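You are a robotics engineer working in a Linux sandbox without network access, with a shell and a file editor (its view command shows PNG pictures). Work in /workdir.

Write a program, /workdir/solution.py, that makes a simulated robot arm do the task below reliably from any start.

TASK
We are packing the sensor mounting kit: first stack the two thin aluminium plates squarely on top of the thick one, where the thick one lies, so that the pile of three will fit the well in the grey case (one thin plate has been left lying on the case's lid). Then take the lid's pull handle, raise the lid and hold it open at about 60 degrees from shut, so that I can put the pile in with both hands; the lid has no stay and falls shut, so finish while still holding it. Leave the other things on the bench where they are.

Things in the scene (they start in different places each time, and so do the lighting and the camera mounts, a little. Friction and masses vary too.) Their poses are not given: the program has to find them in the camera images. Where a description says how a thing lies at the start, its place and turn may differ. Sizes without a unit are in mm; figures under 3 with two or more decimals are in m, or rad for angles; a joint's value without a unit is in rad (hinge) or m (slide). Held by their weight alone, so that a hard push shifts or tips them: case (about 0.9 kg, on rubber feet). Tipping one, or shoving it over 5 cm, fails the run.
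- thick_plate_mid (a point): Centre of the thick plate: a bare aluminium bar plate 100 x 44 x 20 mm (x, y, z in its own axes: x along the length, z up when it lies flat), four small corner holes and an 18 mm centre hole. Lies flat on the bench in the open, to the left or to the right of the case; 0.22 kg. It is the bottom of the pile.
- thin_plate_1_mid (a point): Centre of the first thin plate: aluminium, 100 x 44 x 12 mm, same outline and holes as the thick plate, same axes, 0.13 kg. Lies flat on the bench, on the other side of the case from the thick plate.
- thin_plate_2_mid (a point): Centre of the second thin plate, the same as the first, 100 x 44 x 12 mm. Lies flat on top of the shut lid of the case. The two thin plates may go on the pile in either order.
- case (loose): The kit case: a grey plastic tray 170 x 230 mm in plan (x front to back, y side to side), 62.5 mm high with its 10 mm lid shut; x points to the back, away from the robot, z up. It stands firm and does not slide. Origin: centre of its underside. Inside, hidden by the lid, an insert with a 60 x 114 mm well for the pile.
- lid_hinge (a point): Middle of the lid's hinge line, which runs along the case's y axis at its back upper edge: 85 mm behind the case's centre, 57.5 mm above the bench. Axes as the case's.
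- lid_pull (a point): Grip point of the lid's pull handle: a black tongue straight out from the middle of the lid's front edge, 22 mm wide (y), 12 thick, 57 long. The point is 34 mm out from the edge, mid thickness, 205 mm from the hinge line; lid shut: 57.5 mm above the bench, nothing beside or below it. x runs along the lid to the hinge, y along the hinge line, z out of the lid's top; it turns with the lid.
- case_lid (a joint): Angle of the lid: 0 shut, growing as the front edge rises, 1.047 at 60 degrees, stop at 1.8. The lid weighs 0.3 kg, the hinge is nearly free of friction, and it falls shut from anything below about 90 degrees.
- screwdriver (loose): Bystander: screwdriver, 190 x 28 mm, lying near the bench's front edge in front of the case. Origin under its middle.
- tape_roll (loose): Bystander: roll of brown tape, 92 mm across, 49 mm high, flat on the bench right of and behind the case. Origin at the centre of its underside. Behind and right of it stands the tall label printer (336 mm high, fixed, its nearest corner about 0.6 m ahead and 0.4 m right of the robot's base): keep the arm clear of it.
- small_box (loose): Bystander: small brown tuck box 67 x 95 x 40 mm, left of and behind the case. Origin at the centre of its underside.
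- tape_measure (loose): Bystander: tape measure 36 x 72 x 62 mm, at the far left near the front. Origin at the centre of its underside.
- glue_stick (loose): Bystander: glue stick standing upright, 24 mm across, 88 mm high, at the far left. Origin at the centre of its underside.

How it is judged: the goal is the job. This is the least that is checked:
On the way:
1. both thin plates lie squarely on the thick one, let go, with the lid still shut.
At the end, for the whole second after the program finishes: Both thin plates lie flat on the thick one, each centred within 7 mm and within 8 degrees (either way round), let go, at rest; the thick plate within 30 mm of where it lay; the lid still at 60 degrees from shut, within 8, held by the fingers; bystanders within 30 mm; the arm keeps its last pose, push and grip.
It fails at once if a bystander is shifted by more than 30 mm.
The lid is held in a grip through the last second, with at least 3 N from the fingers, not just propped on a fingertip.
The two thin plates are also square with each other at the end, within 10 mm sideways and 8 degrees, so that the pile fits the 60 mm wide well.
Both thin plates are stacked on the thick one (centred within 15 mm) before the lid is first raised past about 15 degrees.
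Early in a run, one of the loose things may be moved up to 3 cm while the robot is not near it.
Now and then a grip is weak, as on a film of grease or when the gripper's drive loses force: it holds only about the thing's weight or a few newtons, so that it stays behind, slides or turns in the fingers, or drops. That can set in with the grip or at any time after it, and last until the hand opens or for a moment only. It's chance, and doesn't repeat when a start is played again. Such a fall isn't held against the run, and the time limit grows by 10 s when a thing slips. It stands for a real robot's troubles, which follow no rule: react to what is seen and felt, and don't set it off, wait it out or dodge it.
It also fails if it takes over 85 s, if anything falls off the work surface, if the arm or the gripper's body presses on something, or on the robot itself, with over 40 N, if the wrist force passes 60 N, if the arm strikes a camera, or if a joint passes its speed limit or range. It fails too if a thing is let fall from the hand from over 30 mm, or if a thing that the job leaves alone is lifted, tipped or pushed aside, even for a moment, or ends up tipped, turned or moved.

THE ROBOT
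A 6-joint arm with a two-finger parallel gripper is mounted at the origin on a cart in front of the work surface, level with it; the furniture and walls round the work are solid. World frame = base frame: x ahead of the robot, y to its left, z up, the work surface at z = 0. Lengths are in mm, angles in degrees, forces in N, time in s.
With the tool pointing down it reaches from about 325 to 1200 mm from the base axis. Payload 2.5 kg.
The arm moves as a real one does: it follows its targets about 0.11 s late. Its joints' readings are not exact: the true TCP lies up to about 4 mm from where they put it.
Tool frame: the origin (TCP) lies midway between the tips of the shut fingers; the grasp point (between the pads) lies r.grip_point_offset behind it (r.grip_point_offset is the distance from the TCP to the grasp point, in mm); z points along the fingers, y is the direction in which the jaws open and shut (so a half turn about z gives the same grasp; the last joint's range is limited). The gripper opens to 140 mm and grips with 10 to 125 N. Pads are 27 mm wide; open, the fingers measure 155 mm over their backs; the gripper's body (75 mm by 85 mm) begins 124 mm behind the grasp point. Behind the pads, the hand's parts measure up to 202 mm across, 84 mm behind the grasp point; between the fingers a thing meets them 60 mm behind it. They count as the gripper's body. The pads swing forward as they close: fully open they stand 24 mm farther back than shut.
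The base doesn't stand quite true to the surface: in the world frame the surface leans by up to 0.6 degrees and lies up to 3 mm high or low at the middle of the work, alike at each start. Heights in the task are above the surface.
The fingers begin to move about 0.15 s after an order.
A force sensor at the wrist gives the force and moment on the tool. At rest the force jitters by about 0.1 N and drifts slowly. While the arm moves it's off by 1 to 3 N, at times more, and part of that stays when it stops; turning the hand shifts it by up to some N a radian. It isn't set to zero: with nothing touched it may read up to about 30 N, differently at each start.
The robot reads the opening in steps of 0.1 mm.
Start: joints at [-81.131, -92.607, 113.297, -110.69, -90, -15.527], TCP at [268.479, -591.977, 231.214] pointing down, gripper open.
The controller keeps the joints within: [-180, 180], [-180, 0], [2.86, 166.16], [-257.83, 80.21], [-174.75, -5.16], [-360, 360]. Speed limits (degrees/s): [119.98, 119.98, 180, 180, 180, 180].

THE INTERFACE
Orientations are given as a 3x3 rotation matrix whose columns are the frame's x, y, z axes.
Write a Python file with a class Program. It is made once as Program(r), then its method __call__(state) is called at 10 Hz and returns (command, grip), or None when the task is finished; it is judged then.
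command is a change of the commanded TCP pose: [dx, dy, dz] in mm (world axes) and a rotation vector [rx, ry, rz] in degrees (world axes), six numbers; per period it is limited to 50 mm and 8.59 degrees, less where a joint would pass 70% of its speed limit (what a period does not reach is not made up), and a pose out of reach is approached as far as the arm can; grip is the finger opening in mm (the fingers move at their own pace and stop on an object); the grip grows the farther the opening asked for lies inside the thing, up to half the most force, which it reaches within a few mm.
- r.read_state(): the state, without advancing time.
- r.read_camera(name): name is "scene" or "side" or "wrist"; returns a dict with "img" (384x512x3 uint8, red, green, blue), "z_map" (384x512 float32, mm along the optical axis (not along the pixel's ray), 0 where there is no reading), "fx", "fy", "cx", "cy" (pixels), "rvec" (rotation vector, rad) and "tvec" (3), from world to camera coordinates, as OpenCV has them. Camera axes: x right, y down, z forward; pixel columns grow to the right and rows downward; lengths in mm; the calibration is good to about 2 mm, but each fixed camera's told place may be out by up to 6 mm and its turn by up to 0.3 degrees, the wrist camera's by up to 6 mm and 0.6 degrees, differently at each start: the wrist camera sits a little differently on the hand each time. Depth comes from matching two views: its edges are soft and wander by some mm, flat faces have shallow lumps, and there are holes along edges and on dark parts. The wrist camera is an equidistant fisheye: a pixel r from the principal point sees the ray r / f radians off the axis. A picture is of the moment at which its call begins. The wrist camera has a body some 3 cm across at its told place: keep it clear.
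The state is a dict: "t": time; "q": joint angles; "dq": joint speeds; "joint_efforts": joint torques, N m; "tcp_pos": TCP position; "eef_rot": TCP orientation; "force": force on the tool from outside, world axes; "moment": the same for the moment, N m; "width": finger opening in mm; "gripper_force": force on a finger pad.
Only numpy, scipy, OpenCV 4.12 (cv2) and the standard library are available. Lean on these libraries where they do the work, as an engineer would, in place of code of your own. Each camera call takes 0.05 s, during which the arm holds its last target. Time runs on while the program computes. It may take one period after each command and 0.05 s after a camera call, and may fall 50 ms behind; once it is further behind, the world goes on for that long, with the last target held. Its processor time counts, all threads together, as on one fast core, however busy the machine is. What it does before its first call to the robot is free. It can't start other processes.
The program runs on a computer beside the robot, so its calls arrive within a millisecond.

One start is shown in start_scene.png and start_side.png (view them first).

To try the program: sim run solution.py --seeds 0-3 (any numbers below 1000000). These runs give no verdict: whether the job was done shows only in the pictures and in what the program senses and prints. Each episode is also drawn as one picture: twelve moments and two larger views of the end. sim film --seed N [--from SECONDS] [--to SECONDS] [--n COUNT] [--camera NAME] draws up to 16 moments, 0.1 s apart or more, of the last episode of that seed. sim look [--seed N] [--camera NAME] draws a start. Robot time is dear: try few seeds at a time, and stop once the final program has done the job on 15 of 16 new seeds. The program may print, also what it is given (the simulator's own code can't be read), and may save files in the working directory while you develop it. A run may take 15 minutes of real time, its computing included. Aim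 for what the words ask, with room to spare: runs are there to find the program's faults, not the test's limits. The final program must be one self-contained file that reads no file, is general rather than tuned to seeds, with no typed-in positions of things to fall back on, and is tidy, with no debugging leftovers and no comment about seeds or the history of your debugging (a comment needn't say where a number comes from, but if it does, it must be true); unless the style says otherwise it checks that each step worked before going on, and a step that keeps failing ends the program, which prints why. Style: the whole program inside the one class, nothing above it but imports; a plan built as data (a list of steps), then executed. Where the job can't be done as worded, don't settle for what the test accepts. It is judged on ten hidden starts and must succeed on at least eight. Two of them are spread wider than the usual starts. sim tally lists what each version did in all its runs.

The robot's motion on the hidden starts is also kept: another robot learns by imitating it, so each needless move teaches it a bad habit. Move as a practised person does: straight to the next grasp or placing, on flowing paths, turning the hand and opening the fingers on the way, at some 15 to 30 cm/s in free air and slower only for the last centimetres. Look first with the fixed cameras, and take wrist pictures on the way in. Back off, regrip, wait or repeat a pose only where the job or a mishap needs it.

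View /workdir/start_scene.png

View /workdir/start_side.png

```bash
cd /workdir; ls -la; sim --help; sim run --help; sim film --help; sim look --help; nproc; python3 -c "import cv2,scipy,numpy;print(cv2.__version__,scipy.__version__,numpy.__version__)"; python3 -c "import matplotlib"
```

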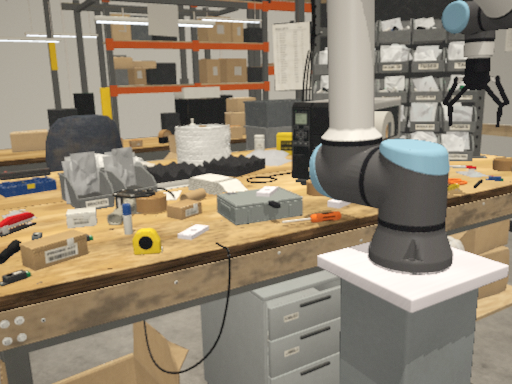

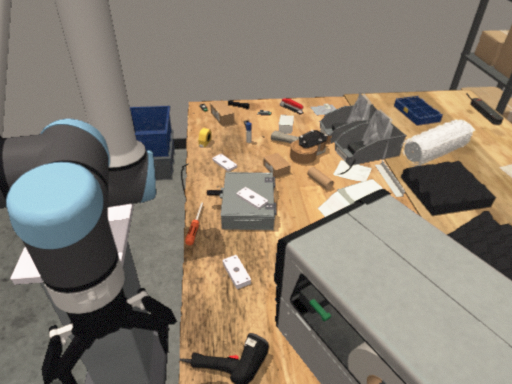

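```text
total 608
drwxr-xr-x  3 agent agent   4096 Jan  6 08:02 .
drwxr-xr-x 23 root  root    4096 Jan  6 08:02 ..
drwxr-xr-x  2 agent agent   4096 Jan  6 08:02 pics
-rw-r--r--  1 agent agent 295733 Jan  1  1970 start_scene.png
-rw-r--r--  1 agent agent 309725 Jan  1  1970 start_side.png
usage: sim [-h] {run,look,film,tally} ...

positional arguments:
  {run,look,film,tally}

options:
  -h, --help            show this help message and exit
usage: sim run [-h] [--seeds SEEDS] [--film] program

positional arguments:
  program

options:
  -h, --help     show this help message and exit
  --seeds SEEDS
  --film
usage: sim film [-h] [--seed SEED] [--from START] [--to STOP] [--n N]
                [--camera CAMERA]

options:
  -h, --help       show this help message and exit
  --seed SEED
  --from START
  --to STOP
  --n N
  --camera CAMERA
usage: sim look [-h] [--seed SEED] [--camera CAMERA]

options:
  -h, --help       show this help message and exit
  --seed SEED
  --camera CAMERA
4
4.12.0 1.16.1 2.3.5
Traceback (most recent call last):
  File "<string>", line 1, in <module>
    import matplotlib
ModuleNotFoundError: No module named 'matplotlib'
```

```bash
cd /workdir; mkdir -p dev data; cat > dev/cap.py <<'E'
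import numpy as np, pickle, time, os
class Program:
    def __init__(s,r):
        s.r=r
    def __call__(s,st):
        d={n:s.r.read_camera(n) for n in ("scene","side","wrist")}
        d['side2']=s.r.read_camera('side')
        d['st']=st
        print(st, s.r.grip_point_offset, [a for a in dir(s.r) if a[0]!='_'])
        for n in ("scene","side","wrist"): print(n,{k:v for k,v in d[n].items() if k not in('img','z_map')})
        i=len([f for f in os.listdir('/workdir/data') if f.startswith('cap')])
        pickle.dump(d,open('/workdir/data/cap%d.pkl'%i,'wb'))
        return None
E
time sim run dev/cap.py --seeds 0; ls data pics
```

```text
seed 0: ran (1.5 s)
  peaks (forces smoothed over 0.04 s; joint_speed as a share of its limit): {'wrist_N': 0.04, 'joint_speed': 0.0}
  printed:
    {'t': 0.0, 'q': array([ -81.13102634,  -92.60726739,  113.29705246, -110.68963797,
            -90.00023358,  -15.52767255]), 'dq': array([ 0.04435122, -0.01225187, -0.09789846, -0.03909985, -0.07530159,
           -0.01724684]), 'joint_efforts': array([ 1.11823579e-02, -3.98370682e+01, -4.47294766e+01, -4.31674094e+00,
           -1.44232967e-04,  1.61170282e-02]), 'tcp_pos': array([ 268.47636502, -591.97390079,  231.21021504]), 'eef_rot': array([[ 4.13051123e-01, -9.10707840e-01, -4.42380268e-06],
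           [-9.10707840e-01, -4.13051123e-01,  1.90811200e-06],
           [-3.56498922e-06,  3.24064398e-06, -1.00000000e+00]]), 'force': array([  4.83304762,   9.33126443, -15.63255599]), 'moment': array([ 0.29589105, -0.01819003,  0.08186831]), 'gripper_force': 0.0, 'width': 140.013} 18.8 ['IKError', 'grip_point_offset', 'read_camera', 'read_state']
    scene {'fx': 477.8380763332954, 'fy': 477.8380763332954, 'cx': 256.00129212645135, 'cy': 190.86182426362043, 'rvec': array([ 0.98254151, -1.80987382,  1.42047974]), 'tvec': array([ 353.73139721,  152.76202518, 1116.45296732])}
    side {'fx': 394.2115658775626, 'fy': 394.2115658775626, 'cx': 259.1470276293705, 'cy': 194.20774647959433, 'rvec': array([ 2.23174121, -0.17437382,  0.04802632]), 'tvec': array([-558.53295821,  167.92332541, 1239.2561437 ])}
    wrist {'fx': 316.4326725175279, 'fy': 316.4326725175279, 'cx': 252.4459806225129, 'cy': 189.10999868397312, 'rvec': array([-0.64868712,  3.0036159 ,  0.34872626]), 'tvec': array([-24.21691986, 602.24033059, 608.90216522])}
1 run
data:
cap0.pkl

pics:

real	0m11.783s
user	0m0.036s
sys	0m0.004s
```

```bash
cd /workdir; sim run dev/cap.py --seeds 1-7 | grep -v "^    " ; cat > dev/v.py <<'E'
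import pickle,numpy as np,cv2
def cloud(c,fish=False):
    v,u=np.mgrid[:384,:512]; x=(u-c['cx'])/c['fx']; y=(v-c['cy'])/c['fy']
    if fish:
        r=np.hypot(x,y)+1e-9; k=np.tan(r)/r; x=x*k;y=y*k
    z=c['z_map']; P=np.dstack([x*z,y*z,z]); R=cv2.Rodrigues(c['rvec'])[0]
    return (P-c['tvec'])@R
if __name__=='__main__':
  ims=[]
  for i in range(8):
    d=pickle.load(open(f'data/cap{i}.pkl','rb'))
    ims.append(cv2.resize(d['side']['img'][120:340,150:350,::-1],None,fx=2.4,fy=2.4,interpolation=cv2.INTER_CUBIC))
    for n in('scene','side','wrist'):
        c=d[n];R=cv2.Rodrigues(c['rvec'])[0];print(i,n,(-R.T@c['tvec']).round(0),end=' ')
    E=d['st']['eef_rot'];print((E.T@(-R.T@c['tvec']-d['st']['tcp_pos'])).round(1))
    if i==0: print(E.T@R.T)
  cv2.imwrite('pics/a.png',np.vstack([np.hstack(ims[:4]),np.hstack(ims[4:])]))
  d=pickle.load(open(f'data/cap0.pkl','rb'))
  rows=[]
  for n in('scene','side','wrist'):
    P=cloud(d[n],n=='wrist'); h=cv2.applyColorMap(np.clip((P[...,2]+10)*2.8,0,255).astype('u1'),cv2.COLORMAP_TURBO); h[d[n]['z_map']==0]=0
    rows.append(np.vstack([d[n]['img'][...,::-1],h]))
  cv2.imwrite('pics/b.png',np.hstack(rows))
E
python3 dev/v.py
```

View /workdir/pics/a.png

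View /workdir/pics/b.png

```text
seed 1: ran (1.5 s)
  peaks (forces smoothed over 0.04 s; joint_speed as a share of its limit): {'wrist_N': 0.04, 'joint_speed': 0.0}
  printed:
seed 2: ran (1.5 s)
  peaks (forces smoothed over 0.04 s; joint_speed as a share of its limit): {'wrist_N': 0.04, 'joint_speed': 0.0}
  printed:
seed 3: ran (1.5 s)
  peaks (forces smoothed over 0.04 s; joint_speed as a share of its limit): {'wrist_N': 0.04, 'joint_speed': 0.0}
  printed:
seed 4: ran (1.5 s)
  peaks (forces smoothed over 0.04 s; joint_speed as a share of its limit): {'wrist_N': 0.04, 'joint_speed': 0.0}
  printed:
seed 5: ran (1.5 s)
  peaks (forces smoothed over 0.04 s; joint_speed as a share of its limit): {'wrist_N': 0.04, 'joint_speed': 0.0}
  printed:
seed 6: ran (1.5 s)
  peaks (forces smoothed over 0.04 s; joint_speed as a share of its limit): {'wrist_N': 0.04, 'joint_speed': 0.0}
  printed:
seed 7: ran (1.5 s)
  peaks (forces smoothed over 0.04 s; joint_speed as a share of its limit): {'wrist_N': 0.04, 'joint_speed': 0.0}
  printed:
7 run
0 scene [-719.  844.  406.] 0 side [ 452. -943.  884.] 0 wrist [ 278. -671.  455.] [  75.7   24.3 -223.5]
[[-3.63463991e-04 -9.73385168e-01 -2.29175004e-01]
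 [ 9.99999891e-01 -4.21181953e-04  2.02937993e-04]
 [-2.94061208e-04 -2.29174905e-01  9.73385215e-01]]
1 scene [-714.  855.  419.] 1 side [ 452. -946.  899.] 1 wrist [ 278. -671.  455.] [  75.7   24.3 -223.5]
2 scene [-703.  863.  409.] 2 side [ 470. -939.  907.] 2 wrist [ 278. -671.  455.] [  75.7   24.3 -223.5]
3 scene [-708.  866.  431.] 3 side [ 459. -937.  908.] 3 wrist [ 278. -671.  455.] [  75.7   24.3 -223.5]
4 scene [-724.  844.  415.] 4 side [ 475. -944.  902.] 4 wrist [ 278. -671.  455.] [  75.7   24.3 -223.5]
5 scene [-712.  872.  408.] 5 side [ 481. -949.  893.] 5 wrist [ 278. -671.  455.] [  75.7   24.3 -223.5]
6 scene [-701.  872.  432.] 6 side [ 455. -949.  908.] 6 wrist [ 278. -671.  455.] [  75.7   24.3 -223.5]
7 scene [-733.  851.  404.] 7 side [ 454. -962.  878.] 7 wrist [ 278. -671.  455.] [  75.7   24.3 -223.5]
```

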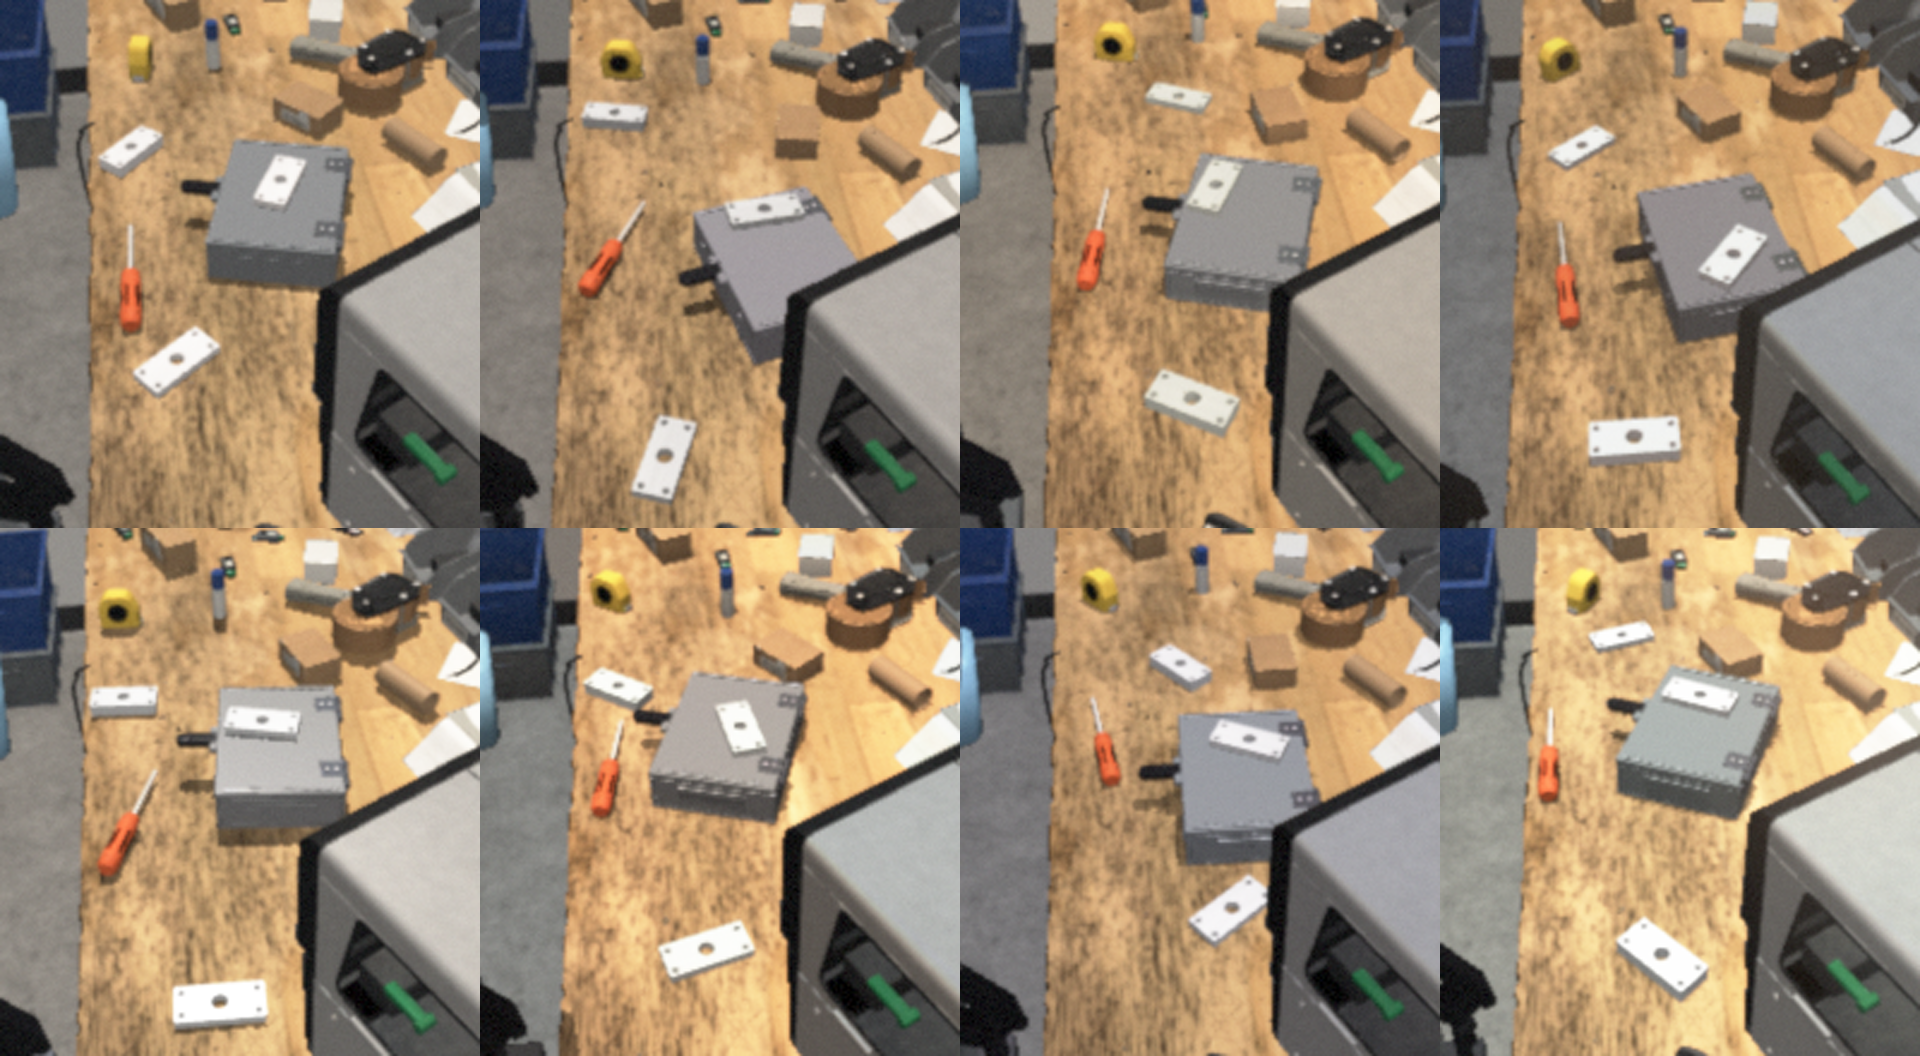

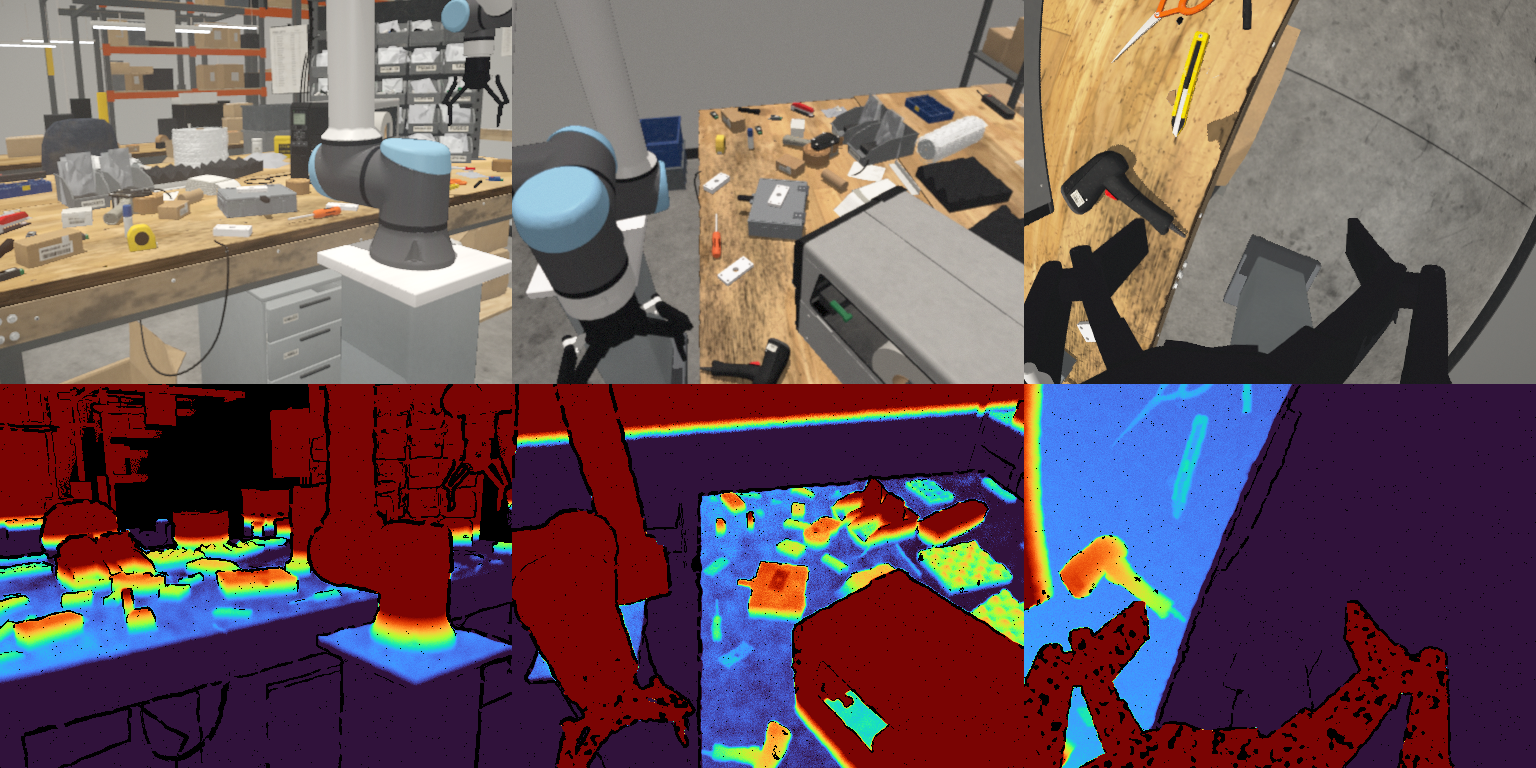

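```bash
cd /workdir; cat > dev/v2.py <<'E'
import pickle,numpy as np,cv2
from v import cloud
ims=[];hs=[]
for i in range(8):
    d=pickle.load(open(f'data/cap{i}.pkl','rb'))
    im=np.zeros((400,230,3),'u1');h=np.full((400,230),-99.)
    for n in('scene','side'):
        P=cloud(d[n]);ok=(d[n]['z_map']>0)&(P[...,2]<400)&(P[...,2]>-30);p=P[ok];c=d[n]['img'][ok][:,::-1]
        o=np.argsort(p[:,2]);p=p[o];c=c[o]
        u=((p[:,0]-300)/3).astype(int);v=((600-p[:,1])/3).astype(int);k=(u>=0)&(u<230)&(v>=0)&(v<400)
        im[v[k],u[k]]=c[k];h[v[k],u[k]]=p[k,2]
    hh=cv2.applyColorMap(np.clip((h+10)*2.8,0,255).astype('u1'),cv2.COLORMAP_TURBO);hh[h==-99]=0
    for a in(im,hh):
        a[::100//3*0+50,::3]=255; a[::3,::50]=255
    ims.append(im);hs.append(hh)
cv2.imwrite('pics/a.png',np.vstack([np.hstack(ims),np.hstack(hs)]))
E
python3 dev/v2.py
```

View /workdir/pics/a.png

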